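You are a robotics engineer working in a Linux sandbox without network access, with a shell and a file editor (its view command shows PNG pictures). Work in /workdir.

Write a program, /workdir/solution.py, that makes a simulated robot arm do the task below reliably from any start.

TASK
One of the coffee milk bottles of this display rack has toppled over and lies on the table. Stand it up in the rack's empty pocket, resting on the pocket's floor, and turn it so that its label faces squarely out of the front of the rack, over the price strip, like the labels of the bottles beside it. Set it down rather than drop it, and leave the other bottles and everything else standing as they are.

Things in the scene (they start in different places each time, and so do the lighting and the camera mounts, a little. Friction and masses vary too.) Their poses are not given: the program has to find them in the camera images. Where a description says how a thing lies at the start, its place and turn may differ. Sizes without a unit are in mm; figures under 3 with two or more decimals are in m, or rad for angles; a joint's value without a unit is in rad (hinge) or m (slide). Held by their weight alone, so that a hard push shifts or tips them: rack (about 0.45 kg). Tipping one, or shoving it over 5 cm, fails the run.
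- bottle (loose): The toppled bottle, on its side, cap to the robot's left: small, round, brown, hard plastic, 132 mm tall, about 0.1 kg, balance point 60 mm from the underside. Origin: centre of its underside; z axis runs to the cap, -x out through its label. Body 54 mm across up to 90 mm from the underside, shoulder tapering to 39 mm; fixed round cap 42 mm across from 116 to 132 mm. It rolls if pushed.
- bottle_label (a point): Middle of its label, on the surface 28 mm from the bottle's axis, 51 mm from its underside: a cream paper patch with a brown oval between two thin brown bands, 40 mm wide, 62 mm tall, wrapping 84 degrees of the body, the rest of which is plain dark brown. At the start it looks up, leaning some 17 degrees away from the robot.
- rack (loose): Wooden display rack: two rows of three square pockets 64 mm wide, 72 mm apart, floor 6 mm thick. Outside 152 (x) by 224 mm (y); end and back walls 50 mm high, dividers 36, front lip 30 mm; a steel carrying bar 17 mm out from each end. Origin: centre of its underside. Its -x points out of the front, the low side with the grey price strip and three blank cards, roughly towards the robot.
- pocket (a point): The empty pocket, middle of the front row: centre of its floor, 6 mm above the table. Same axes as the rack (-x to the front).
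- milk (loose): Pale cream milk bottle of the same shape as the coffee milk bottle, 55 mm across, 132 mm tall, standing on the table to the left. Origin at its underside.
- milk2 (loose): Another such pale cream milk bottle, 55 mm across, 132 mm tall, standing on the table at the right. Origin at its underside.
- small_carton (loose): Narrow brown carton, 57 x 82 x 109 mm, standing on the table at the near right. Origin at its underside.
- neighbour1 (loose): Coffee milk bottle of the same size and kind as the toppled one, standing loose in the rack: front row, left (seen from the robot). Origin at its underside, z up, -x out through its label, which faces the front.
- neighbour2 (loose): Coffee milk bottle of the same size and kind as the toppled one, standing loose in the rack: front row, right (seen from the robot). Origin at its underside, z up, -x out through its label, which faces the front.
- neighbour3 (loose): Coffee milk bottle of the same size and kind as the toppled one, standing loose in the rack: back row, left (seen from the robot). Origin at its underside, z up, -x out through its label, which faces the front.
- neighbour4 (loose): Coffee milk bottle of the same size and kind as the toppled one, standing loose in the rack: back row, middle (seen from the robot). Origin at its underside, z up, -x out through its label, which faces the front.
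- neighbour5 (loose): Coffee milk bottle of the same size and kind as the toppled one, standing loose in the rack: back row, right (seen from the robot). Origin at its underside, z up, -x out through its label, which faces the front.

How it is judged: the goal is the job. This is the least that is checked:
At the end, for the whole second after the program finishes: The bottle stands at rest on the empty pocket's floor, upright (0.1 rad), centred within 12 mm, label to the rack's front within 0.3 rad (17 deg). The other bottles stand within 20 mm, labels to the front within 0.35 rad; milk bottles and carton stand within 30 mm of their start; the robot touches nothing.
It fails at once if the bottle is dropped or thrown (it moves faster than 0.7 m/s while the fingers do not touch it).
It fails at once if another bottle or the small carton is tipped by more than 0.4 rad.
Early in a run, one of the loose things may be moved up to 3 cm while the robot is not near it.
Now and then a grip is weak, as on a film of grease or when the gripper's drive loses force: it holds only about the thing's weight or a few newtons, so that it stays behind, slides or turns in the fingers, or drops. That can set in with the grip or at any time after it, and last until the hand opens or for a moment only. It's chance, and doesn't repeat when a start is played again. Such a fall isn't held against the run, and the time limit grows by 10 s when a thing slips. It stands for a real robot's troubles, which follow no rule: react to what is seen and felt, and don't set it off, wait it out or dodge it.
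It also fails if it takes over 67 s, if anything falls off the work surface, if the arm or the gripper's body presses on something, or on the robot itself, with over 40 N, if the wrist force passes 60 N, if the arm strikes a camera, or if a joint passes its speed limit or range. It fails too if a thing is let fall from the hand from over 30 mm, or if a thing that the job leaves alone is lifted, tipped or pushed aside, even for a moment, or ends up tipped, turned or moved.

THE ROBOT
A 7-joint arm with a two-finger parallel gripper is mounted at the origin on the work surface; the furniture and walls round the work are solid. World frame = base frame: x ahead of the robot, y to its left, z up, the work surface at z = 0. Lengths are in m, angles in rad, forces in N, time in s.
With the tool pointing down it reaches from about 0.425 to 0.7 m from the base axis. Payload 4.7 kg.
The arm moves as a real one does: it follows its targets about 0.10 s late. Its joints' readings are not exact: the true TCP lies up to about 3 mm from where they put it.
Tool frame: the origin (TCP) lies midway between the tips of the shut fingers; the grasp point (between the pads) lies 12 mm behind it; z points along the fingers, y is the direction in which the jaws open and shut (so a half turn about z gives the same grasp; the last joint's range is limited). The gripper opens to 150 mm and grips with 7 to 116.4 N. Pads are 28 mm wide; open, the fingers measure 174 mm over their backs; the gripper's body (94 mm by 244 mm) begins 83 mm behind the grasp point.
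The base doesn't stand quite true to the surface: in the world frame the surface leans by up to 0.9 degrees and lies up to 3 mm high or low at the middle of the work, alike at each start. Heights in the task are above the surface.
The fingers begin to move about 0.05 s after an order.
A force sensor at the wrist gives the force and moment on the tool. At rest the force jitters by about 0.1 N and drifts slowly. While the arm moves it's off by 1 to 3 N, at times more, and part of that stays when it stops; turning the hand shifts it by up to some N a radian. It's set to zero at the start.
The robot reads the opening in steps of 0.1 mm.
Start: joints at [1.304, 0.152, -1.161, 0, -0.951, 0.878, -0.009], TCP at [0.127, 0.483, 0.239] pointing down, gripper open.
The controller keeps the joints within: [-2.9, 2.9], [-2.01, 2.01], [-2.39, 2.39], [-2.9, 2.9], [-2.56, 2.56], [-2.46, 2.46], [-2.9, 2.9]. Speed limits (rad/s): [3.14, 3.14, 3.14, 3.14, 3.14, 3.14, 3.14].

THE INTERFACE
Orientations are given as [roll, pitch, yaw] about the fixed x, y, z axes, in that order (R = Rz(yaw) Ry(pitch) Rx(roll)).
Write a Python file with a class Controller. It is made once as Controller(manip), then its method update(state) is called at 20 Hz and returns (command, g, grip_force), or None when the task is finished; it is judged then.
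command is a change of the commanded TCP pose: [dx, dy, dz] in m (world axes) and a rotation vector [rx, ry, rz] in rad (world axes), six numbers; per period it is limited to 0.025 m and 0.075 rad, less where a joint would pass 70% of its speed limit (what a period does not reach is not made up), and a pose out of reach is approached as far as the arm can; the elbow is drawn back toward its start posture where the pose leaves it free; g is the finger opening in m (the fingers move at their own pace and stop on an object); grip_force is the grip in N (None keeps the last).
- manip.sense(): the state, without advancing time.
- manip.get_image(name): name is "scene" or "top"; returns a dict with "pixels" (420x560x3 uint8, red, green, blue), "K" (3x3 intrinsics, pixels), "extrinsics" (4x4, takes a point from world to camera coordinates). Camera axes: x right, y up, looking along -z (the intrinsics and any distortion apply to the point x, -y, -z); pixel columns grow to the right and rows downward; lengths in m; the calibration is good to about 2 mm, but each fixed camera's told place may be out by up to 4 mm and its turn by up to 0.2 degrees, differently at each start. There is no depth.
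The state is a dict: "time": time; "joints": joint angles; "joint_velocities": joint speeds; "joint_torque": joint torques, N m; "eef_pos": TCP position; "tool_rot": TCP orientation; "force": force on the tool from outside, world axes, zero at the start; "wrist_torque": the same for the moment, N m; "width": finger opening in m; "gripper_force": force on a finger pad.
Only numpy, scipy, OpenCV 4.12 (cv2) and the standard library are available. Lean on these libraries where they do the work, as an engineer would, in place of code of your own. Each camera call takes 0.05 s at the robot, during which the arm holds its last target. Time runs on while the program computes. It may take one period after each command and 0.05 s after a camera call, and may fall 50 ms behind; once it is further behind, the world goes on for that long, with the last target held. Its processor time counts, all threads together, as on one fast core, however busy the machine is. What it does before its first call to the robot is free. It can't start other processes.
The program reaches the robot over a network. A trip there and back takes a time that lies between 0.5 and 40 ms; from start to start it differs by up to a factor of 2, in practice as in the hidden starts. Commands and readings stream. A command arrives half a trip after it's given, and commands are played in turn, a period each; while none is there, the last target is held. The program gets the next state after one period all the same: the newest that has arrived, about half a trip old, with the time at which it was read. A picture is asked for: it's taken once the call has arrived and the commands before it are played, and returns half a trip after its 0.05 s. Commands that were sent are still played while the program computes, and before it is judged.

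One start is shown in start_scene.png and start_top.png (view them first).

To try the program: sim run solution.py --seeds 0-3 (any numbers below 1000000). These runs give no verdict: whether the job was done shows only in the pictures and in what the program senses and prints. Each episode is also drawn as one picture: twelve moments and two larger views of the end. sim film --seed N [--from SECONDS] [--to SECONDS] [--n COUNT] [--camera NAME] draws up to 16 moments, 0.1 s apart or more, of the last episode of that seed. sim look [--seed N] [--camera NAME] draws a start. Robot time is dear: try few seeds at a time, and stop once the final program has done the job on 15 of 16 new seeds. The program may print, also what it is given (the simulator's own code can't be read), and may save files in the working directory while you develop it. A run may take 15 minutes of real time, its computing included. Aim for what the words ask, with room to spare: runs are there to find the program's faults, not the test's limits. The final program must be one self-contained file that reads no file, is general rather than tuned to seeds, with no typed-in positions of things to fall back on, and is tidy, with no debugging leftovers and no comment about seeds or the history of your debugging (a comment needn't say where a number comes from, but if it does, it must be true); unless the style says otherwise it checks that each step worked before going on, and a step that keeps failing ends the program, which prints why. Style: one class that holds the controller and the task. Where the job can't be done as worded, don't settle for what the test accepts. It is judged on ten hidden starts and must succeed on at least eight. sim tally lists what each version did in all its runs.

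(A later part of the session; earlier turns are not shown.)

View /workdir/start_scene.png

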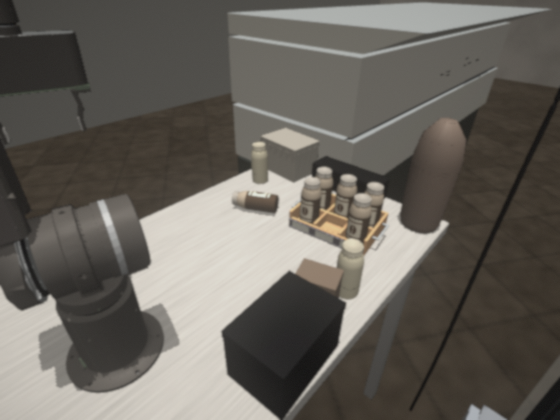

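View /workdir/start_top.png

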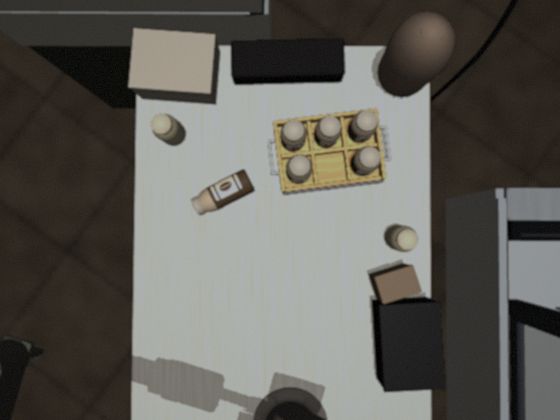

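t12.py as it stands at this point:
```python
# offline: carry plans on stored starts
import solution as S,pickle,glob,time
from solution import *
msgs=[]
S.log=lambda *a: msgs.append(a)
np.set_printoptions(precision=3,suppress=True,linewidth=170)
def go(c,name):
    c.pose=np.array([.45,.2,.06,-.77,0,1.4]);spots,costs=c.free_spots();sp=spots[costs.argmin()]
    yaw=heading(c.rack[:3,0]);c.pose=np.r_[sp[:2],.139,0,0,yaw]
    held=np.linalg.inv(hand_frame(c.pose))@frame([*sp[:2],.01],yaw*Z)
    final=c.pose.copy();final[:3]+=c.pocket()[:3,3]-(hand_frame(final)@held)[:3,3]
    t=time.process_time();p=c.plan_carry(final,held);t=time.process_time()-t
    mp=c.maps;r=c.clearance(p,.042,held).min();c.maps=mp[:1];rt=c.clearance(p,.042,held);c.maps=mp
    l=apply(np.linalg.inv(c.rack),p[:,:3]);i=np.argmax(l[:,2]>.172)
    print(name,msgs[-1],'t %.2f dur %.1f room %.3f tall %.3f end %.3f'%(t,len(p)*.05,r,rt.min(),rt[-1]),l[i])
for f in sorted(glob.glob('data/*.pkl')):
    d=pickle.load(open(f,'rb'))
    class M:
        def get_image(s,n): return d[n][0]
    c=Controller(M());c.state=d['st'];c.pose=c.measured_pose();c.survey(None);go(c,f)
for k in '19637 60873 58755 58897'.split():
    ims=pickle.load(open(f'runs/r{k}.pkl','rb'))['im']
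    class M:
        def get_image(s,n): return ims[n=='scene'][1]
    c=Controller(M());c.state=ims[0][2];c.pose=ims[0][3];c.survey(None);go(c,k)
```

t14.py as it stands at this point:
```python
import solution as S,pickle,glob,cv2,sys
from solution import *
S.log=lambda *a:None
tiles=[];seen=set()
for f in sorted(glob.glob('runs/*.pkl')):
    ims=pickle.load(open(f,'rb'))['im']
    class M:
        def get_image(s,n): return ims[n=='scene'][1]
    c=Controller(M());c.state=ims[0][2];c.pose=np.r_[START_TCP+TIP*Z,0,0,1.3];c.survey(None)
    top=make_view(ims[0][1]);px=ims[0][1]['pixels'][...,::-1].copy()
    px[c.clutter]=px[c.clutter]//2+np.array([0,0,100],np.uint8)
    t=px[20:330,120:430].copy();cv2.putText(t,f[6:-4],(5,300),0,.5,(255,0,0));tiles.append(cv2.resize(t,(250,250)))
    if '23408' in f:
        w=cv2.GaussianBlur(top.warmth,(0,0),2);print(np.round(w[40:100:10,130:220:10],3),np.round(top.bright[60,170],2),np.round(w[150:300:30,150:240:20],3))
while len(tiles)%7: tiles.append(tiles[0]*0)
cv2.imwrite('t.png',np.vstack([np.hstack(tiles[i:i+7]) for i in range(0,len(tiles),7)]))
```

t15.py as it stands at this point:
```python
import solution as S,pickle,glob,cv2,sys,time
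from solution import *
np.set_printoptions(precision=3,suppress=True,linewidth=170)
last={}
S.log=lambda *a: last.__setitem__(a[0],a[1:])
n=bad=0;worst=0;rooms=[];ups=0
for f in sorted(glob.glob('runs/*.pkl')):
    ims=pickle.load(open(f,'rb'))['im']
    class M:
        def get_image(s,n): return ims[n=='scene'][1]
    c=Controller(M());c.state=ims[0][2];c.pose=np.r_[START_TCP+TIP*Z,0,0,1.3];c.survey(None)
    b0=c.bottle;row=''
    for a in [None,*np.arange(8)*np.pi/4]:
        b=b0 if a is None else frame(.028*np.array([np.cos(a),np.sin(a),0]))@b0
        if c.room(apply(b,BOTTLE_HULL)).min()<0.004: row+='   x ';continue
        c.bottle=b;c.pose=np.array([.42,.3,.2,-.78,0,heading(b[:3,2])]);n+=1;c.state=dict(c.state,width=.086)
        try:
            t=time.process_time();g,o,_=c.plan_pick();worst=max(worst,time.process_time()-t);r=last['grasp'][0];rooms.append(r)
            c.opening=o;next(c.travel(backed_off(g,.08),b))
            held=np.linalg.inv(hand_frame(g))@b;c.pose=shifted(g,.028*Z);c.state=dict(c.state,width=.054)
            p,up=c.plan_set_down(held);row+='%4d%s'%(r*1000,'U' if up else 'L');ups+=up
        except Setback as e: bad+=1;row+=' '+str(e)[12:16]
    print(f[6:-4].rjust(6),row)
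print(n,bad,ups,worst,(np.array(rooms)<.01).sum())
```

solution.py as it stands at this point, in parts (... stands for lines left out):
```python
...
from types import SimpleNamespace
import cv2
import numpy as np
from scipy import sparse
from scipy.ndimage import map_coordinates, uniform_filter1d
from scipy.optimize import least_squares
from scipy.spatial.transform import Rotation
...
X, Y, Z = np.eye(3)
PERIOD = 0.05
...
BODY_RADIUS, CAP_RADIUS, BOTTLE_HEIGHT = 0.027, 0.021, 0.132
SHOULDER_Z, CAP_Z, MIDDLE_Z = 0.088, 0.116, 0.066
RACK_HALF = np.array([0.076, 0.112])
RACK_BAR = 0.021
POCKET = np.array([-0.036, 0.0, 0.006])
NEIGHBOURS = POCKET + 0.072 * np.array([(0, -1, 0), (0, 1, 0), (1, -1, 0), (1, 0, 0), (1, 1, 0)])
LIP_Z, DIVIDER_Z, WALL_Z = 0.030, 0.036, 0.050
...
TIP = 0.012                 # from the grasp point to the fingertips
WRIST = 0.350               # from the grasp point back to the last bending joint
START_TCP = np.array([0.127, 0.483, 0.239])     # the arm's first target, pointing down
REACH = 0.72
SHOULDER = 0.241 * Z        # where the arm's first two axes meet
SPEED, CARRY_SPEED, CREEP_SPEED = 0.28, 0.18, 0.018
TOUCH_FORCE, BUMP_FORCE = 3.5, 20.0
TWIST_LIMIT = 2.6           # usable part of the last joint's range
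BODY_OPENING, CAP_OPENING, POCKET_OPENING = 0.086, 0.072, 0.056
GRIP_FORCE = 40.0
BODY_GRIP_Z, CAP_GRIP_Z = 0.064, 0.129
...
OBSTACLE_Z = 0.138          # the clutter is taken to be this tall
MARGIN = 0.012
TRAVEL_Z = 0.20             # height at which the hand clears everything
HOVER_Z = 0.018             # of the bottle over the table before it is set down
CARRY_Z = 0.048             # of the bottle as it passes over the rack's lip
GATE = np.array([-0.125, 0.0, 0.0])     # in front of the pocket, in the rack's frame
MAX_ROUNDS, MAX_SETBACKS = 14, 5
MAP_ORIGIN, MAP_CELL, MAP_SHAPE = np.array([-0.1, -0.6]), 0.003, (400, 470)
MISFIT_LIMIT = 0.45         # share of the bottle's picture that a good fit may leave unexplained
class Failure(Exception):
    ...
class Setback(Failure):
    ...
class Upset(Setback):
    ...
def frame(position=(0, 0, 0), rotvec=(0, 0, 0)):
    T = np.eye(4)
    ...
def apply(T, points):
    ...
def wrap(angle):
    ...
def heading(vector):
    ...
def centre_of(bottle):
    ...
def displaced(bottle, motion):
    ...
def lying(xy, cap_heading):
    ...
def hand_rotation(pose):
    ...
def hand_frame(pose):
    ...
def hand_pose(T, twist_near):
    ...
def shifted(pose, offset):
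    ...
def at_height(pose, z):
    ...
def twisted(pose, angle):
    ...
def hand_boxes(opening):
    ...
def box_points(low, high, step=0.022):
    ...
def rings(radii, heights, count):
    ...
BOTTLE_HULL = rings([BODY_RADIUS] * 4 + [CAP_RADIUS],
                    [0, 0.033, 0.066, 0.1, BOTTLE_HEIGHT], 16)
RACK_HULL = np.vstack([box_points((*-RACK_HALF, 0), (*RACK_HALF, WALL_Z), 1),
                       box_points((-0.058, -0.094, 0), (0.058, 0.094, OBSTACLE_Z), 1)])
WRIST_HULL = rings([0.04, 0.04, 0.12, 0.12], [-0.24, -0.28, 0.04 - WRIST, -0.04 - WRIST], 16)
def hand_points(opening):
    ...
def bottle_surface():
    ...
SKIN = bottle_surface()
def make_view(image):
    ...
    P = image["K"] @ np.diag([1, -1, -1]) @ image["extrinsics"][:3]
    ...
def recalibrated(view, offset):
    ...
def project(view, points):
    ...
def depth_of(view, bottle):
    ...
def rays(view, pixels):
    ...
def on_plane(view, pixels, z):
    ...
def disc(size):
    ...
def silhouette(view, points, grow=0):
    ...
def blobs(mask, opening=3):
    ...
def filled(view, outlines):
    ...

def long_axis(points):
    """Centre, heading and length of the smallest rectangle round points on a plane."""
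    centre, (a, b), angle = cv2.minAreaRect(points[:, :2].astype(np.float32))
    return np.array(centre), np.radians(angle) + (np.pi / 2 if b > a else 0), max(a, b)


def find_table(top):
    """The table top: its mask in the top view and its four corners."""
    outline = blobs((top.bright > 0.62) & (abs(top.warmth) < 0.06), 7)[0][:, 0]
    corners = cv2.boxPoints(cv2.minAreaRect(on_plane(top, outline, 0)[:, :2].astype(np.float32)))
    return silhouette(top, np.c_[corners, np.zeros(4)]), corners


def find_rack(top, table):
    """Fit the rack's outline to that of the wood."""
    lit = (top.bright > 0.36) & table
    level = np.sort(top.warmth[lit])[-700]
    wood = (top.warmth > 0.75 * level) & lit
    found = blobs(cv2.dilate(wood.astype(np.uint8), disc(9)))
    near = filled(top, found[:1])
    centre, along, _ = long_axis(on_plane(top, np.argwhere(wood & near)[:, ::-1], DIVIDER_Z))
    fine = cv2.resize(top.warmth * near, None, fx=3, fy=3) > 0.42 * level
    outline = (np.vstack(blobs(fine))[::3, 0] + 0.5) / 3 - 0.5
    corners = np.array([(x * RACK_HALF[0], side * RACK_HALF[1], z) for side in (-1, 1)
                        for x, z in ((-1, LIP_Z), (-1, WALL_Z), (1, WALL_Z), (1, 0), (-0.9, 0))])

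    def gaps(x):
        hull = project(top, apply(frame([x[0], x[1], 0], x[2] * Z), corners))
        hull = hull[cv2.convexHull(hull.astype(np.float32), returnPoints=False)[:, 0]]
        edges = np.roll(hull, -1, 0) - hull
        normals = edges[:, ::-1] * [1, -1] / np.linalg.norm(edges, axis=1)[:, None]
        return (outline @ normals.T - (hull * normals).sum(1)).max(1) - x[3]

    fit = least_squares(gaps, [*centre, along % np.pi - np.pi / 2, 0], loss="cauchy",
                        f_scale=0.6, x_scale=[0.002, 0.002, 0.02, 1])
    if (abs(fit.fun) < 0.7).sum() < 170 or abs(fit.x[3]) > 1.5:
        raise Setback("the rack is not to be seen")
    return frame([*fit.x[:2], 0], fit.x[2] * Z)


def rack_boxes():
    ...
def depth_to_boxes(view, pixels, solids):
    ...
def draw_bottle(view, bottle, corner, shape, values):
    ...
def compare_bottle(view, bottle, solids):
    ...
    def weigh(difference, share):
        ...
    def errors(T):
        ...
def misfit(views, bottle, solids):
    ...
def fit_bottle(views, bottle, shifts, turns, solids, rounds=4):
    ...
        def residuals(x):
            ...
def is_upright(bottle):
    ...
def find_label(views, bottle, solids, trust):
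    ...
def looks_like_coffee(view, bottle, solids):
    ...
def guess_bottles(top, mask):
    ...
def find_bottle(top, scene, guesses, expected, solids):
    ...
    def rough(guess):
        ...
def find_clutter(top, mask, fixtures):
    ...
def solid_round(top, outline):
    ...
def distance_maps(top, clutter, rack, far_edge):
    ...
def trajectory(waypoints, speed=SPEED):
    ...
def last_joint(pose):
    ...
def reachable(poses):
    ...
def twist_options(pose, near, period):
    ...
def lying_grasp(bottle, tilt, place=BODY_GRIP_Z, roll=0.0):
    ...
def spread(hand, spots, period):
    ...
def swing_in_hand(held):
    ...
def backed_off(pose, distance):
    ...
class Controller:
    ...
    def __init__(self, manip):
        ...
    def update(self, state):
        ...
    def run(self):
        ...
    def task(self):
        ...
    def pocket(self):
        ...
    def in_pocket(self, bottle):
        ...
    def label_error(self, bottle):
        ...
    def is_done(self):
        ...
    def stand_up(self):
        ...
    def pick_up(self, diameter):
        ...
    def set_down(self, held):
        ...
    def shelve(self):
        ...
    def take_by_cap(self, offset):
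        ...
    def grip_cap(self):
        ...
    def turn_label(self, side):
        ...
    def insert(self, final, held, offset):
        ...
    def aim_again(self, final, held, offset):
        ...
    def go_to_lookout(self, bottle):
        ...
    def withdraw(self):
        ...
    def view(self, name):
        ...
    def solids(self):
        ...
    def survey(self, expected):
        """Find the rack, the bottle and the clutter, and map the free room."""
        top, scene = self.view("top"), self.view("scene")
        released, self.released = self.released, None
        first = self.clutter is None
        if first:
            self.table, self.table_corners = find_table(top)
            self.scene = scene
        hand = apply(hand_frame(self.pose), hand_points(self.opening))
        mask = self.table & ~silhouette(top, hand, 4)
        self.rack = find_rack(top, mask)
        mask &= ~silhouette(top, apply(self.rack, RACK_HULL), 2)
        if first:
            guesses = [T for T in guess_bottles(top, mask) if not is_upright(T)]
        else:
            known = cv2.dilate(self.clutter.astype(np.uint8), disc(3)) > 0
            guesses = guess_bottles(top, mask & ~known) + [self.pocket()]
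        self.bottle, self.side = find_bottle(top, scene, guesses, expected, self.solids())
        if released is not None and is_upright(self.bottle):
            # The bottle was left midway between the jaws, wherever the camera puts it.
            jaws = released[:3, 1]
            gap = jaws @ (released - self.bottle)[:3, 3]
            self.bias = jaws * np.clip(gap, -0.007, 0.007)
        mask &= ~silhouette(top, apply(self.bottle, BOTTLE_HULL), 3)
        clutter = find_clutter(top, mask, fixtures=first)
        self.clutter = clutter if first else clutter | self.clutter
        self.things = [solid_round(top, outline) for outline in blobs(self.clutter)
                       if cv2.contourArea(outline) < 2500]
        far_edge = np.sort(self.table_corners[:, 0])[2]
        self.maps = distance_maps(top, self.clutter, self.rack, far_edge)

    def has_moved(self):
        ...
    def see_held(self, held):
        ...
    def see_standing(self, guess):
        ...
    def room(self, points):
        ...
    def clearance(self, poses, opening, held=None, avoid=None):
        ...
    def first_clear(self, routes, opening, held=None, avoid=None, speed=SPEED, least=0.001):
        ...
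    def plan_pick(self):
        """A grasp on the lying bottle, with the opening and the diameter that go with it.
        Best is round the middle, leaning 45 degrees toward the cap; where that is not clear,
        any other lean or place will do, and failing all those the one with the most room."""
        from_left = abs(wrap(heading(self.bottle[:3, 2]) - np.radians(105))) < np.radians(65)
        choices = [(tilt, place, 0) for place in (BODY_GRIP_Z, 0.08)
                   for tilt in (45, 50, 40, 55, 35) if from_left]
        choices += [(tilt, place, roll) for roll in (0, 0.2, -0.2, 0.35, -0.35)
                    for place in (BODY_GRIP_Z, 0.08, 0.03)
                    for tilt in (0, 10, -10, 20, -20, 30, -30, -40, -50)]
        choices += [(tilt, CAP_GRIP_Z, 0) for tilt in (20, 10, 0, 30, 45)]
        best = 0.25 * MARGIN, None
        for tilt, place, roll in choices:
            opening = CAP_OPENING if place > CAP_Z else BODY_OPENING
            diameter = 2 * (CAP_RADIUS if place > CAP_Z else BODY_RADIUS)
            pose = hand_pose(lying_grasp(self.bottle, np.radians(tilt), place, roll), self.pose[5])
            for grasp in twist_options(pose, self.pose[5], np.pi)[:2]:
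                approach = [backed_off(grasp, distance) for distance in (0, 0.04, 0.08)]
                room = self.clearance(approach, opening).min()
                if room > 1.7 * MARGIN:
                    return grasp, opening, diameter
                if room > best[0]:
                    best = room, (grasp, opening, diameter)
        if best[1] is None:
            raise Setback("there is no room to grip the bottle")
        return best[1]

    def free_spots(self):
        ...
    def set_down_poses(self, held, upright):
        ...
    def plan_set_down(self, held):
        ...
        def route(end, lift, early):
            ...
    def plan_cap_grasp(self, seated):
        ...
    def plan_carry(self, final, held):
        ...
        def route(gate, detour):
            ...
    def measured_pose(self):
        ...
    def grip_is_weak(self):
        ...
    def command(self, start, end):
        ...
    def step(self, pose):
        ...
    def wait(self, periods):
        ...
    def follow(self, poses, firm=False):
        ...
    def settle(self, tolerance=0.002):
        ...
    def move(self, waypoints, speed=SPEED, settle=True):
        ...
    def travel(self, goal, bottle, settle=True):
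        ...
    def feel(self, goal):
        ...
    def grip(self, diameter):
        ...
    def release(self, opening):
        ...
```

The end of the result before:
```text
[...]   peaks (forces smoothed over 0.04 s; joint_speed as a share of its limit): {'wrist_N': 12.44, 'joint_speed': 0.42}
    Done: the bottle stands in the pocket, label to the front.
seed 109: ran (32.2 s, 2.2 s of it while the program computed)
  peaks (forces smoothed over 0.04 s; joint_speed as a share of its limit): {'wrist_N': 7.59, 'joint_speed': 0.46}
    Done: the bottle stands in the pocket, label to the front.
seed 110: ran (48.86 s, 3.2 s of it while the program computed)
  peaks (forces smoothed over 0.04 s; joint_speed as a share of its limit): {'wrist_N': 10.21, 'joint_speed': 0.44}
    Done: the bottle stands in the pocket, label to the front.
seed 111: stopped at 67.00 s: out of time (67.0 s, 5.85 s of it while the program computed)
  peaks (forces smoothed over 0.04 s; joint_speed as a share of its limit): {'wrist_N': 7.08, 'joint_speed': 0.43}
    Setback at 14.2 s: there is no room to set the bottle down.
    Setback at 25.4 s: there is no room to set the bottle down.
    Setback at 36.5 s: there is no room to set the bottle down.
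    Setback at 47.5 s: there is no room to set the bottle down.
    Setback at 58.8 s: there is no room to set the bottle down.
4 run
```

```bash
cd /workdir && ls -t pics | head -4; cat grab.py; cp pics/$(ls -t pics | grep _111 | head -1) t.png
```

View /workdir/t.png

```text
film_76_111.png
film_76_110.png
film_76_109.png
film_76_108.png
import numpy as np, pickle, os
class Controller:
    def __init__(s, manip):
        s.m=manip
    def update(s, st):
        d={n:[s.m.get_image(n)] for n in ('top','scene')}
        d['st']=st
        k=int(abs(d['top'][0]['extrinsics'][0,3])*1e9)%100000
        pickle.dump(d,open(f'data/t{k}.pkl','wb'))
        print(k)
```

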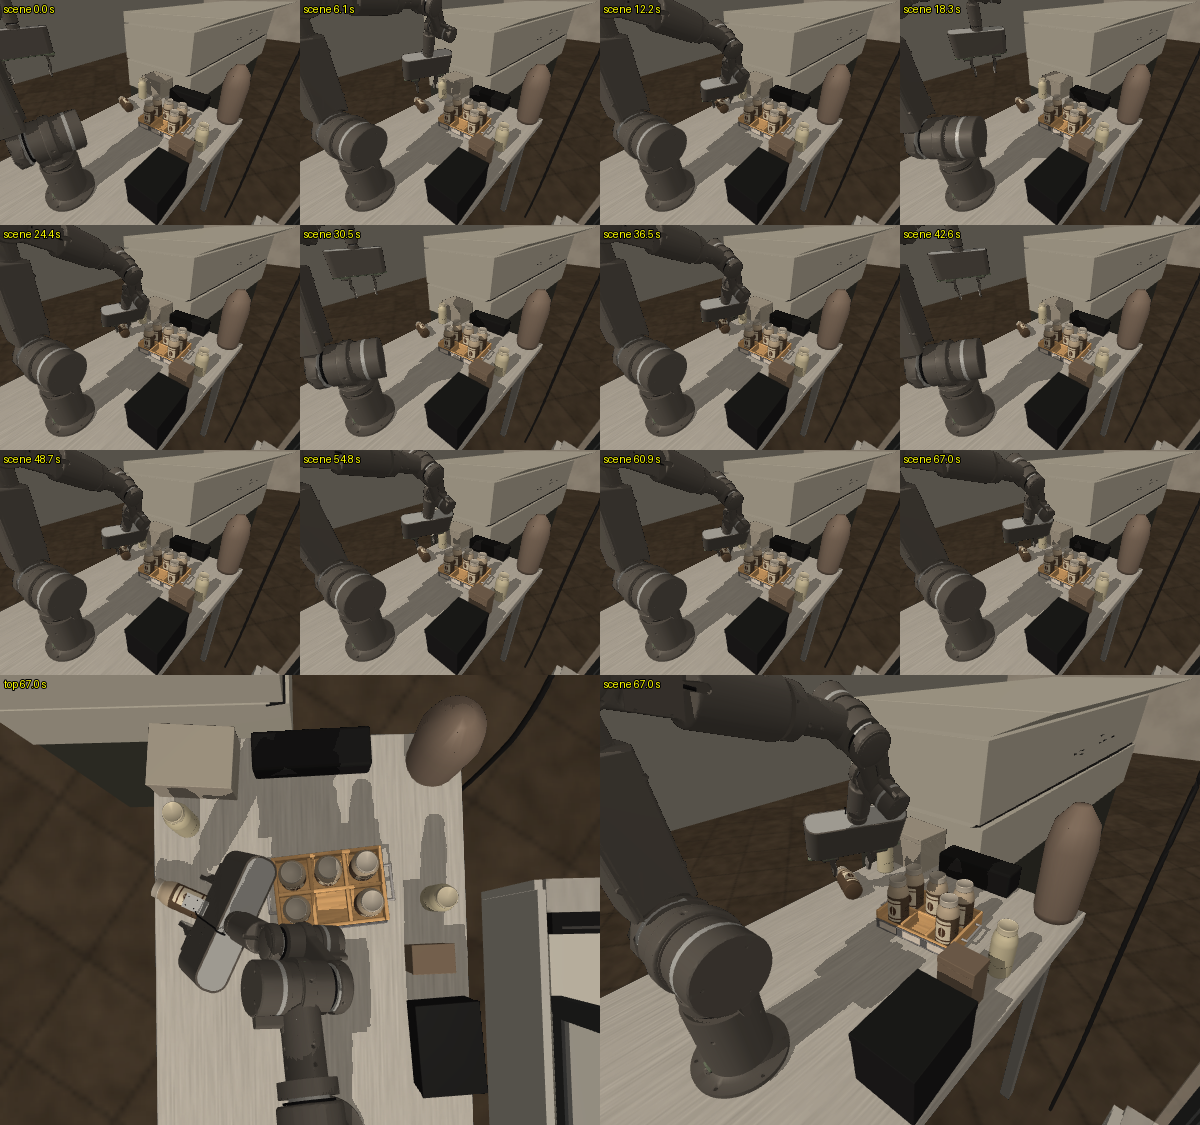

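```bash
cd /workdir && sim run grab.py --seeds 111 | tail -5; ls -t data | head -1; cat > t16.py <<'E'
import solution as S,pickle,glob,cv2,sys,time
from solution import *
np.set_printoptions(precision=3,suppress=True,linewidth=170)
d=pickle.load(open(sys.argv[1],'rb'))
class M:
    def get_image(s,n): return d[n][0]
c=Controller(M());c.state=d['st'];c.pose=np.r_[START_TCP+TIP*Z,0,0,1.3];c.survey(None)
b0=c.bottle;print(centre_of(b0),heading(b0[:3,2]),c.rack[:2,3],c.table_corners)
print(c.free_spots()[0][:,:2].T)
for a in [None,*np.arange(8)*np.pi/4]:
    b=b0 if a is None else frame(.028*np.array([np.cos(a),np.sin(a),0]))@b0
    c.bottle=b;c.pose=np.array([.42,.3,.2,-.78,0,heading(b[:3,2])]);c.state=dict(c.state,width=.086)
    try:
        t=time.process_time();g,o,_=c.plan_pick();print(g,round(time.process_time()-t,2),end=' ')
        held=np.linalg.inv(hand_frame(g))@b;c.pose=shifted(g,.028*Z);c.state=dict(c.state,width=.054)
        t=time.process_time();print(len(c.set_down_poses(held,True)),len(c.set_down_poses(held,False)),round(time.process_time()-t,2),end=' ')
        p,up=c.plan_set_down(held);print(up,p[-1])
    except Setback as e: print(e)
E
python t16.py data/$(ls -t data | head -1)
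```

```text
seed 111: ran (1.41 s)
  peaks (forces smoothed over 0.04 s; joint_speed as a share of its limit): {'wrist_N': 0.07, 'joint_speed': 0.0}
  printed:
    65477
1 run
t65477.pkl
[0.493 0.267 0.027] 1.2278879132432463 [ 0.501 -0.025] [[ 0.018 -0.305]
 [ 0.931 -0.326]
 [ 0.953  0.643]
 [ 0.04   0.664]]
[[0.374 0.365 0.355 0.343 0.33  0.316 0.301 0.388 0.377 0.365 0.351 0.336 0.411 0.399 0.386 0.371 0.434 0.421 0.407 0.392 0.468 0.457 0.443 0.429 0.491 0.479 0.466
  0.515 0.502 0.488]
 [0.141 0.163 0.185 0.206 0.226 0.245 0.264 0.173 0.196 0.219 0.24  0.261 0.183 0.208 0.231 0.254 0.194 0.219 0.244 0.268 0.176 0.204 0.231 0.257 0.185 0.214 0.242
  0.194 0.224 0.254]]
[ 0.493  0.265  0.029  0.329 -0.117  1.228] 0.02 0 0 0.03 there is no room to set the bottle down
[ 0.521  0.265  0.029  0.329 -0.117  1.228] 0.02 0 0 0.03 there is no room to set the bottle down
[ 0.501  0.253  0.029  0.164 -0.059  1.228] 0.04 0 0 0.03 there is no room to set the bottle down
[ 0.481  0.261  0.029  0.329 -0.117  1.228] 0.05 0 0 0.03 there is no room to set the bottle down
[ 0.461  0.253  0.029  0.164 -0.059  1.228] 0.05 0 0 0.03 there is no room to set the bottle down
[ 0.465  0.265  0.029  0.329 -0.117  1.228] 0.02 0 0 0.03 there is no room to set the bottle down
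[0.473 0.245 0.029 0.    0.    1.228] 0.02 0 0 0.03 there is no room to set the bottle down
[0.493 0.237 0.029 0.    0.    1.228] 0.02 0 0 0.03 there is no room to set the bottle down
[ 0.512  0.245  0.029  0.164 -0.059  1.228] 0.02 0 0 0.03 there is no room to set the bottle down
```

```bash
cd /workdir && cat > t17.py <<'E'
import pickle,glob,cv2
from solution import *
np.set_printoptions(precision=3,suppress=True,linewidth=170)
ims={}
for f in glob.glob('runs/*.pkl'): ims[f[6:-4]]=pickle.load(open(f,'rb'))['im'][0][1]
for f in glob.glob('data/t*.pkl'): ims[f[6:-4]]=pickle.load(open(f,'rb'))['top'][0]
tiles=[]
for k,im in sorted(ims.items()):
    top=make_view(im);m,c=find_table(top)
    o=blobs((top.bright > 0.62) & (abs(top.warmth) < 0.06), 7)[0][:, 0];p=on_plane(top,o,0)
    print(k,c.T.ravel(),[np.r_[p[abs(p[:,0]-x)<.05,1].min(),p[abs(p[:,0]-x)<.05,1].max()] for x in (.1,.3,.55)])
    px=im['pixels'][...,::-1].copy();cv2.polylines(px,[o],True,(0,0,255),2);cv2.polylines(px,[project(top,np.c_[c,np.zeros(4)]).astype(np.int32)],True,(0,255,0),2)
    cv2.putText(px,k,(5,400),0,1,(255,255,0),2);tiles.append(cv2.resize(px,(290,218),interpolation=cv2.INTER_AREA))
while len(tiles)%6: tiles.append(tiles[0]*0)
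cv2.imwrite('t.png',np.vstack([np.hstack(tiles[i:i+6]) for i in range(0,len(tiles),6)]))
E
python t17.py
```

View /workdir/t.png

```text
10386 [-0.016  0.829  0.83  -0.015 -0.302 -0.303  0.345  0.347] [array([-0.302,  0.345]), array([-0.302,  0.346]), array([-0.303,  0.346])]
10523 [-0.013 -0.012  0.832  0.83   0.341 -0.309 -0.306  0.344] [array([-0.306,  0.341]), array([-0.307,  0.342]), array([-0.307,  0.343])]
12679 [ 0.006  0.829  0.83   0.006 -0.299 -0.299  0.347  0.348] [array([-0.298,  0.092]), array([-0.298,  0.347]), array([-0.299,  0.346])]
1632 [ 0.006  0.834  0.835  0.007 -0.302 -0.304  0.345  0.347] [array([-0.301,  0.345]), array([-0.302,  0.345]), array([-0.303,  0.346])]
19637 [ 0.015  0.828  0.829  0.016 -0.304 -0.305  0.343  0.344] [array([-0.304,  0.344]), array([-0.227,  0.343]), array([-0.305,  0.343])]
23408 [ 0.008  0.83   0.83   0.009 -0.297 -0.298  0.352  0.352] [array([-0.297,  0.351]), array([-0.297,  0.351]), array([-0.298,  0.351])]
26557 [-0.017 -0.015  0.833  0.831  0.341 -0.308 -0.306  0.343] [array([-0.306,  0.34 ]), array([-0.307,  0.341]), array([-0.307,  0.342])]
32450 [ 0.02   0.823  0.825  0.022 -0.301 -0.304  0.343  0.346] [array([-0.301,  0.345]), array([-0.302,  0.344]), array([-0.303,  0.344])]
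3355 [-0.022  0.827  0.828 -0.021 -0.309 -0.31   0.339  0.34 ] [array([-0.309,  0.337]), array([-0.309,  0.339]), array([-0.31 ,  0.339])]
38205 [ 0.002  0.828  0.829  0.002 -0.305 -0.306  0.343  0.344] [array([-0.305,  0.252]), array([-0.304,  0.343]), array([-0.306,  0.344])]
3883 [-0.011 -0.01   0.83   0.83   0.344 -0.304 -0.304  0.345] [array([-0.304,  0.342]), array([-0.304,  0.343]), array([-0.304,  0.345])]
39534 [ 0.075  0.075  0.833  0.833  0.346 -0.304 -0.304  0.346] [array([-0.197, -0.009]), array([-0.303,  0.346]), array([-0.304,  0.346])]
41913 [ 0.02   0.021  0.829  0.827  0.348 -0.302 -0.3    0.349] [array([-0.302,  0.121]), array([-0.301,  0.348]), array([-0.301,  0.348])]
42651 [ 0.005  0.829  0.83   0.006 -0.301 -0.303  0.346  0.347] [array([-0.298,  0.347]), array([-0.3  ,  0.346]), array([-0.302,  0.346])]
52798 [-0.011 -0.011  0.83   0.829  0.34  -0.309 -0.309  0.341] [array([-0.309,  0.32 ]), array([-0.309,  0.339]), array([-0.309,  0.34 ])]
53478 [-0.016 -0.014  0.739  0.736  0.339 -0.308 -0.305  0.342] [array([-0.306,  0.34 ]), array([-0.3 ,  0.34]), array([-0.306,  0.34 ])]
55827 [ 0.001  0.001  0.831  0.831  0.348 -0.299 -0.299  0.349] [array([-0.299,  0.264]), array([-0.299,  0.348]), array([-0.299,  0.348])]
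58755 [ 0.008  0.824  0.826  0.01  -0.3   -0.302  0.346  0.348] [array([-0.299, -0.003]), array([-0.3  ,  0.347]), array([-0.302,  0.347])]
58897 [ 0.     0.001  0.83   0.829  0.348 -0.301 -0.3    0.349] [array([-0.301,  0.346]), array([-0.3  ,  0.347]), array([-0.3  ,  0.348])]
58913 [-0.01  -0.008  0.826  0.824  0.341 -0.307 -0.304  0.344] [array([-0.303,  0.342]), array([-0.306,  0.342]), array([-0.302,  0.343])]
60873 [-0.009 -0.009  0.83   0.83   0.344 -0.306 -0.306  0.344] [array([-0.304,  0.344]), array([-0.303,  0.343]), array([-0.304,  0.343])]
61972 [-0.012  0.832  0.833 -0.011 -0.304 -0.305  0.344  0.346] [array([-0.304,  0.345]), array([-0.304,  0.344]), array([-0.305,  0.344])]
63326 [ 0.003  0.005  0.834  0.833  0.345 -0.304 -0.302  0.347] [array([-0.301,  0.346]), array([-0.302,  0.345]), array([-0.301,  0.345])]
63406 [-0.014  0.825  0.826 -0.013 -0.302 -0.303  0.345  0.346] [array([-0.302,  0.346]), array([-0.302,  0.345]), array([-0.303,  0.345])]
65222 [ 0.029  0.032  0.824  0.821  0.342 -0.307 -0.303  0.346] [array([-0.238,  0.343]), array([-0.304,  0.343]), array([-0.304,  0.343])]
65477 [ 0.018  0.931  0.953  0.04  -0.305 -0.326  0.643  0.664] [array([-0.307,  0.341]), array([-0.305,  0.34 ]), array([-0.308,  0.34 ])]
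66812 [-0.01  -0.009  0.824  0.823  0.349 -0.299 -0.298  0.35 ] [array([-0.299,  0.348]), array([-0.298,  0.348]), array([-0.297,  0.349])]
688 [ 0.009  0.01   0.827  0.827  0.346 -0.303 -0.302  0.347] [array([-0.301,  0.346]), array([-0.302,  0.345]), array([-0.302,  0.347])]
71694 [ 0.027  0.829  0.83   0.028 -0.304 -0.305  0.344  0.345] [array([-0.303,  0.344]), array([-0.304,  0.345]), array([-0.305,  0.345])]
74197 [-0.002  0.827  0.829 -0.    -0.303 -0.305  0.343  0.345] [array([-0.302,  0.284]), array([-0.303,  0.343]), array([-0.304,  0.343])]
76363 [ 0.022  0.832  0.833  0.023 -0.304 -0.305  0.344  0.345] [array([-0.303,  0.22 ]), array([-0.303,  0.345]), array([-0.303,  0.345])]
81655 [-0.007  0.828  0.829 -0.006 -0.308 -0.309  0.34   0.341] [array([-0.308,  0.339]), array([-0.308,  0.339]), array([-0.309,  0.34 ])]
85239 [-0.019  0.826  0.827 -0.019 -0.299 -0.3    0.348  0.349] [array([-0.299,  0.348]), array([-0.299,  0.348]), array([-0.299,  0.348])]
89287 [ 0.018  0.018  0.771  0.77   0.349 -0.302 -0.301  0.35 ] [array([-0.299,  0.349]), array([-0.301,  0.349]), array([-0.301,  0.349])]
92439 [-0.011 -0.01   0.756  0.756  0.339 -0.311 -0.311  0.34 ] [array([-0.311,  0.338]), array([-0.134,  0.338]), array([-0.016,  0.339])]
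98717 [ 0.021  0.023  0.827  0.825  0.343 -0.304 -0.301  0.346] [array([-0.304,  0.257]), array([-0.302,  0.344]), array([-0.302,  0.345])]
```

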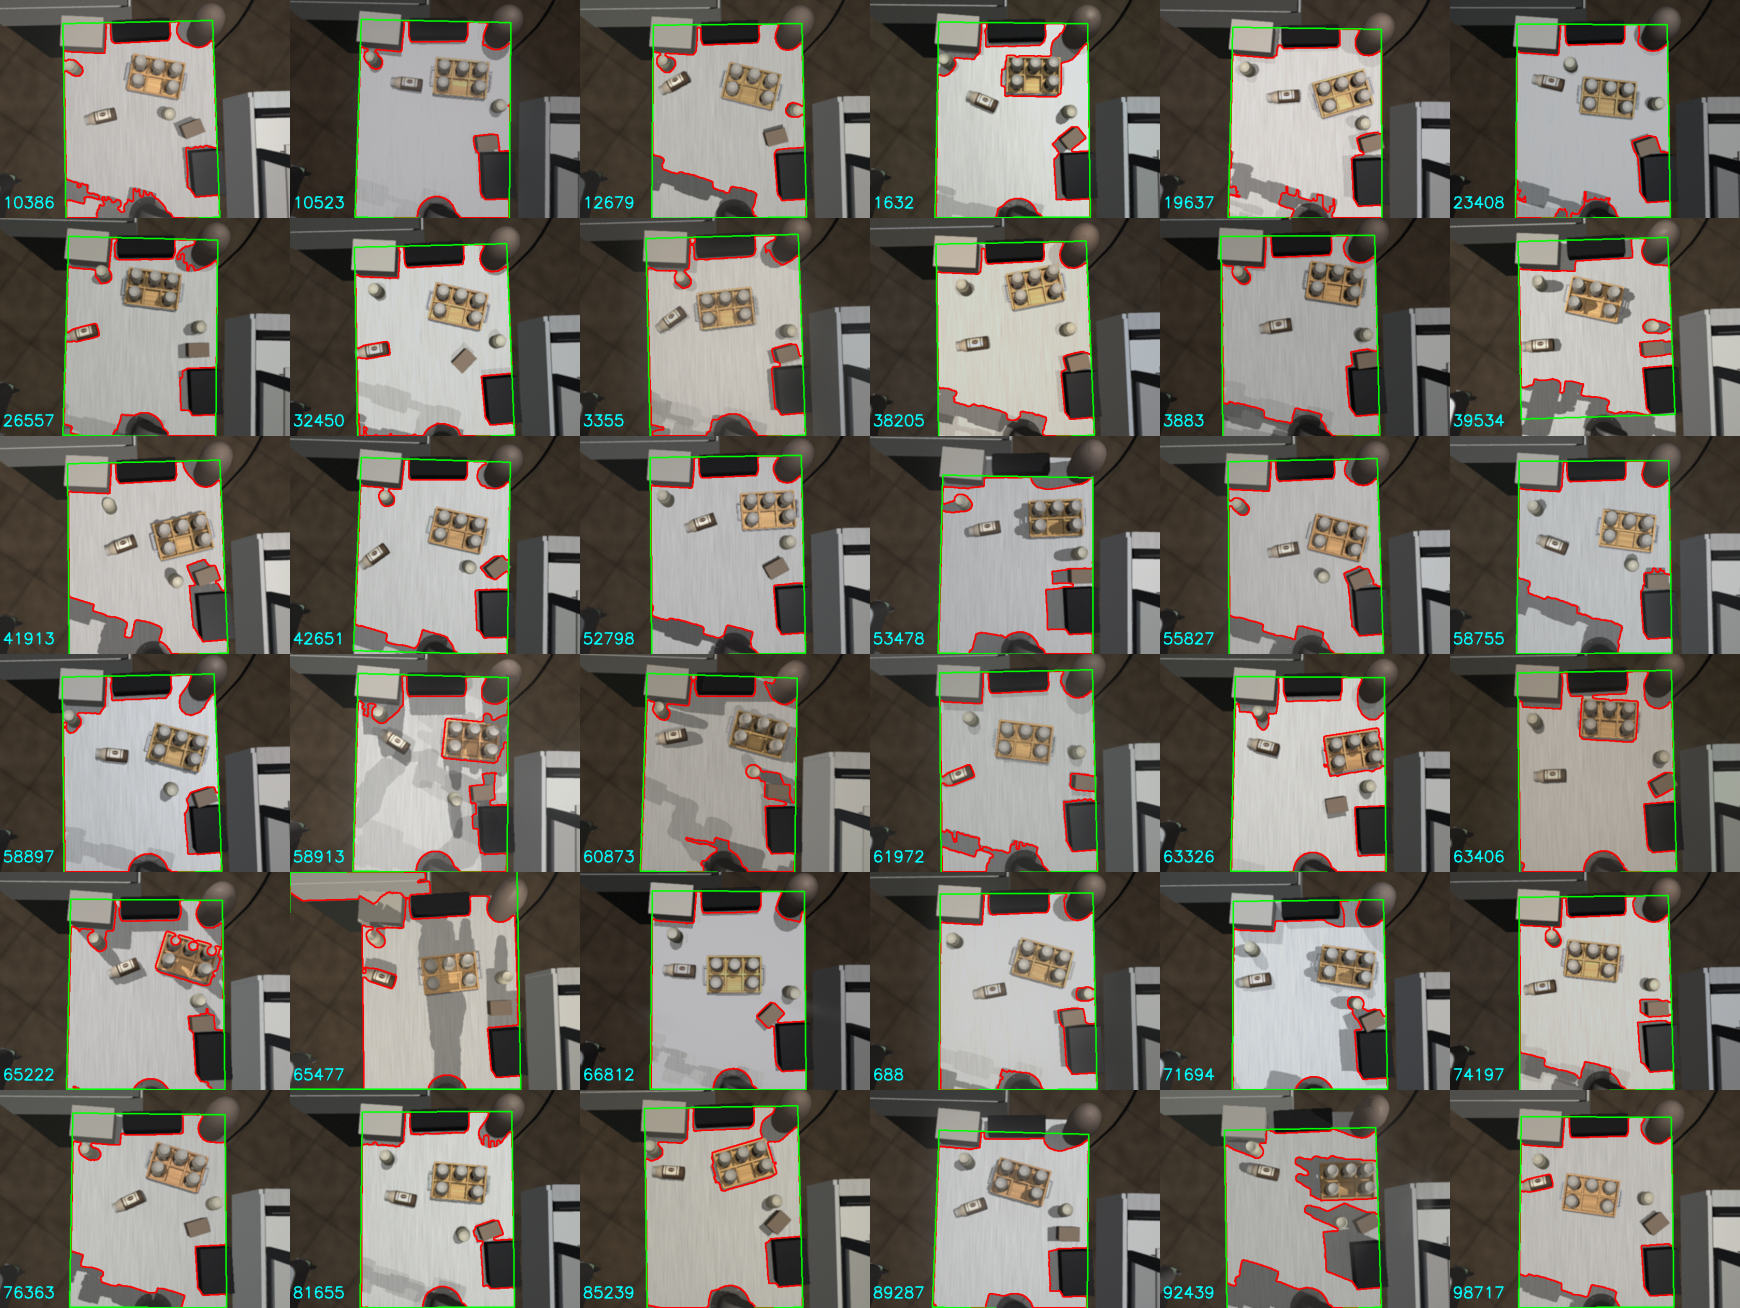

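```bash
cd /workdir && cat > t18.py <<'E'
import pickle,glob,cv2
from solution import *
np.set_printoptions(precision=3,suppress=True,linewidth=170)
ims={}
for f in glob.glob('runs/*.pkl'): ims[f[6:-4]]=pickle.load(open(f,'rb'))['im'][0][1]
for f in glob.glob('data/*.pkl'): ims[f[6:-4]]=pickle.load(open(f,'rb'))['top'][0]
for th in (.75,.62,.5,.42,.35):
  R=[]
  for k,im in sorted(ims.items()):
    top=make_view(im)
    o=blobs((top.bright > th) & (abs(top.warmth) < 0.06), 7)[0][:, 0];p=on_plane(top,o,0)
    n=p[p[:,0]<.6];R.append([n[:,1].min(),n[:,1].max(),p[:,0].min(),p[:,0].max()])
  R=np.array(R);print(th,R.min(0),R.max(0),(R[:,3]>.85).sum(),(R[:,3]<.8).sum())
E
python t18.py
```

```text
0.75 [-0.311  0.338 -0.022  0.703] [0.045 0.35  0.077 0.833] 0 8
0.62 [-0.311  0.339 -0.022  0.739] [-0.298  0.352  0.075  0.953] 1 3
0.5 [-0.312  0.34  -0.022  0.824] [-0.298  0.353  0.029  0.953] 3 0
0.42 [-0.312  0.34  -0.022  0.825] [-0.3    0.353  0.029  0.955] 11 0
0.35 [-0.325  0.34  -0.022  0.826] [-0.3    0.353  0.029  0.955] 20 0
```

```bash
cd /workdir && cat > p7.py <<'E'
s=open('solution.py').read()
def rep(a,b):
    global s
    assert s.count(a)==1,(s.count(a),a)
    s=s.replace(a,b)
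a=s.index('def find_table');b=s.index('def find_rack')
s=s[:a]+'''def find_table(top):
    """The table top, square to the base: its mask in the top view and its four corners. The
    sides are taken from its near part, as pale furniture behind it may join its outline."""
    outline = blobs((top.bright > 0.48) & (abs(top.warmth) < 0.06), 7)[0][:, 0]
    x, y, _ = on_plane(top, outline, 0).T
    near, far = x.min(), min(x.max(), REACH + 0.12)
    right, left = np.sort(y[x < REACH - 0.12])[[0, -1]]
    corners = np.float32([(near, right), (far, right), (far, left), (near, left)])
    return silhouette(top, np.c_[corners, np.zeros(4)]), corners


'''+s[b:]
rep('''        far_edge = np.sort(self.table_corners[:, 0])[2]
        self.maps = distance_maps(top, self.clutter, self.rack, far_edge)
''','''        self.maps = distance_maps(top, self.clutter, self.rack, self.table_corners[:, 0].max())
''')
rep('''                if room > 1.7 * MARGIN:
                    return grasp, opening, diameter
                if room > best[0]:
                    best = room, (grasp, opening, diameter)
''','''                held = np.linalg.inv(hand_frame(grasp)) @ self.bottle
                if room > best[0] and any(self.set_down_poses(held, up) for up in (True, False)):
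                    if room > 1.7 * MARGIN:
                        return grasp, opening, diameter
                    best = room, (grasp, opening, diameter)
''')
rep('''        """A grasp on the lying bottle, with the opening and the diameter that go with it.
        Best is round the middle, leaning 45 degrees toward the cap; where that is not clear,
        any other lean or place will do, and failing all those the one with the most room."""''',
'''        """A grasp from which the lying bottle can be set down again, with the opening and the
        diameter that go with it. Best is round the middle, leaning 45 degrees toward the cap;
        where that is not clear any other will do, and failing all the one with the most room."""''')
rep('''"there is no room to grip the bottle"''','''"there is no room to grip the bottle and set it down"''')
open('solution.py','w').write(s)
E
python p7.py; awk 'length>100' solution.py; python t16.py data/t65477.pkl | tail -9
sed -i "s/r=last\['grasp'\]\[0\]/r=c.clearance([backed_off(g,d) for d in (0,.04,.08)],o).min()/" t15.py; python t15.py | tail -8; python t14.py > /dev/null; sed -i 's/msgs\[-1\]/p[:,2].max()<.2/' t12.py; python t12.py | cut -c1-70
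```

View /workdir/t.png

```text
[ 0.493  0.265  0.029  0.329 -0.117  1.228] 0.08 0 43 0.02 False [0.355 0.183 0.047 0.329 0.12  1.92 ]
[ 0.521  0.265  0.029  0.329 -0.117  1.228] 0.05 0 43 0.02 False [0.355 0.183 0.047 0.329 0.12  1.92 ]
[ 0.512  0.285  0.029  0.657 -0.235  1.228] 0.07 0 7 0.02 False [0.331 0.224 0.047 0.573 0.401 2.182]
[ 0.493  0.293  0.029  0.493 -0.176  1.228] 0.09 0 27 0.02 False [0.344 0.204 0.047 0.493 0.18  1.92 ]
[ 0.473  0.285  0.029 -0.575  0.205  1.228] 0.02 71 53 0.03 True [ 0.354  0.186  0.082 -0.787 -0.551 -0.96 ]
[ 0.465  0.265  0.029 -0.657  0.235  1.228] 0.01 71 53 0.02 True [ 0.354  0.186  0.082 -0.716 -0.501 -0.96 ]
[0.473 0.245 0.029 0.    0.    1.228] 0.05 0 52 0.02 False [ 0.354  0.183  0.047  0.001 -0.     1.396]
[0.493 0.237 0.029 0.    0.    1.228] 0.03 0 52 0.02 False [ 0.354  0.183  0.047  0.001 -0.     1.396]
[ 0.512  0.245  0.029  0.164 -0.059  1.228] 0.05 0 50 0.02 False [ 0.377  0.194  0.047  0.173 -0.031  1.396]
   688   82U  59U  64U  82U 103U  88U  67U  54U  57U
 71694   22U  22U  21U  32U  39U  31U  22U  26L  20L
 74197   77U  71U  92U 105U 101U  90U  69U  51U  53U
 76363   85U  74U  77U  92U 112U 102U  82U  62U  59U
 81655   40L  26L  26L  21L  32U  36U  24U  56L  48L
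 85239   20L  38L  27L  26L  30L  23L  27L  24L  23L
 89287   81U  61U  80U 100U 105U  89U  67U  53U  55U
 92439   27L   x   19L  25L  24L  29L  31L  20L  20L
data/s0.pkl True t 0.01 dur 2.5 room 0.012 tall 0.015 end 0.015 [-0.11
data/s1.pkl True t 0.01 dur 2.8 room 0.012 tall 0.015 end 0.015 [-0.12
data/s2.pkl True t 0.01 dur 3.2 room 0.012 tall 0.016 end 0.016 [-0.11
data/s3.pkl True t 0.00 dur 2.0 room 0.012 tall 0.015 end 0.015 [-0.11
data/s4.pkl True t 0.01 dur 2.1 room 0.012 tall 0.015 end 0.015 [-0.11
data/s5.pkl True t 0.00 dur 2.5 room 0.012 tall 0.014 end 0.014 [-0.12
data/t10386.pkl True t 0.00 dur 2.3 room 0.012 tall 0.015 end 0.015 [-
data/t10523.pkl True t 0.01 dur 2.6 room 0.012 tall 0.015 end 0.015 [-
data/t12679.pkl True t 0.01 dur 2.5 room 0.012 tall 0.015 end 0.015 [-
data/t19637.pkl True t 0.01 dur 3.2 room 0.012 tall 0.015 end 0.015 [-
data/t38205.pkl True t 0.01 dur 2.8 room 0.012 tall 0.014 end 0.014 [-
data/t3883.pkl True t 0.01 dur 2.8 room 0.012 tall 0.015 end 0.015 [-0
data/t41913.pkl False t 0.07 dur 4.4 room 0.012 tall 0.014 end 0.014 [
data/t42651.pkl True t 0.01 dur 2.6 room 0.012 tall 0.015 end 0.015 [-
data/t55827.pkl False t 0.07 dur 4.2 room 0.012 tall 0.015 end 0.015 [
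data/t60873.pkl True t 0.01 dur 2.6 room 0.012 tall 0.015 end 0.015 [-
data/t61972.pkl True t 0.01 dur 2.2 room 0.012 tall 0.015 end 0.015 [-
data/t63326.pkl True t 0.01 dur 3.2 room 0.012 tall 0.014 end 0.014 [-
data/t63406.pkl True t 0.01 dur 2.5 room 0.012 tall 0.016 end 0.016 [-
data/t65222.pkl True t 0.01 dur 2.9 room 0.012 tall 0.015 end 0.015 [-
data/t65477.pkl True t 0.01 dur 3.0 room 0.012 tall 0.015 end 0.015 [-
data/t688.pkl True t 0.01 dur 2.5 room 0.012 tall 0.014 end 0.014 [-0.
data/t81655.pkl True t 0.01 dur 2.7 room 0.012 tall 0.014 end 0.014 [-
data/t89287.pkl True t 0.01 dur 2.2 room 0.012 tall 0.014 end 0.014 [-
data/t92439.pkl False t 0.08 dur 4.5 room 0.012 tall 0.014 end 0.014 [
19637 True t 0.01 dur 3.2 room 0.012 tall 0.015 end 0.015 [-0.121  0.0
60873 True t 0.01 dur 2.6 room 0.012 tall 0.015 end 0.015 [-0.121  0.0
58755 True t 0.01 dur 2.6 room 0.012 tall 0.014 end 0.014 [-0.122  0.0
58897 True t 0.01 dur 2.6 room 0.012 tall 0.014 end 0.014 [-0.122  0.0
Traceback (most recent call last):
  File "/workdir/t15.py", line 11, in <module>
    c=Controller(M());c.state=ims[0][2];c.pose=np.r_[START_TCP+TIP*Z,0,0,1.3];c.survey(None)
                                                                              ~~~~~~~~^^^^^^
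  File "/workdir/solution.py", line 903, in survey
    self.bottle, self.side = find_bottle(top, scene, guesses, expected, self.solids())
                             ~~~~~~~~~~~^^^^^^^^^^^^^^^^^^^^^^^^^^^^^^^^^^^^^^^^^^^^^^
  File "/workdir/solution.py", line 500, in find_bottle
    raise Setback("the bottle is not to be seen")
solution.Setback: the bottle is not to be seen
Traceback (most recent call last):
  File "/workdir/t14.py", line 9, in <module>
    c=Controller(M());c.state=ims[0][2];c.pose=np.r_[START_TCP+TIP*Z,0,0,1.3];c.survey(None)
                                                                              ~~~~~~~~^^^^^^
  File "/workdir/solution.py", line 903, in survey
    self.bottle, self.side = find_bottle(top, scene, guesses, expected, self.solids())
                             ~~~~~~~~~~~^^^^^^^^^^^^^^^^^^^^^^^^^^^^^^^^^^^^^^^^^^^^^^
  File "/workdir/solution.py", line 500, in find_bottle
    raise Setback("the bottle is not to be seen")
solution.Setback: the bottle is not to be seen
```

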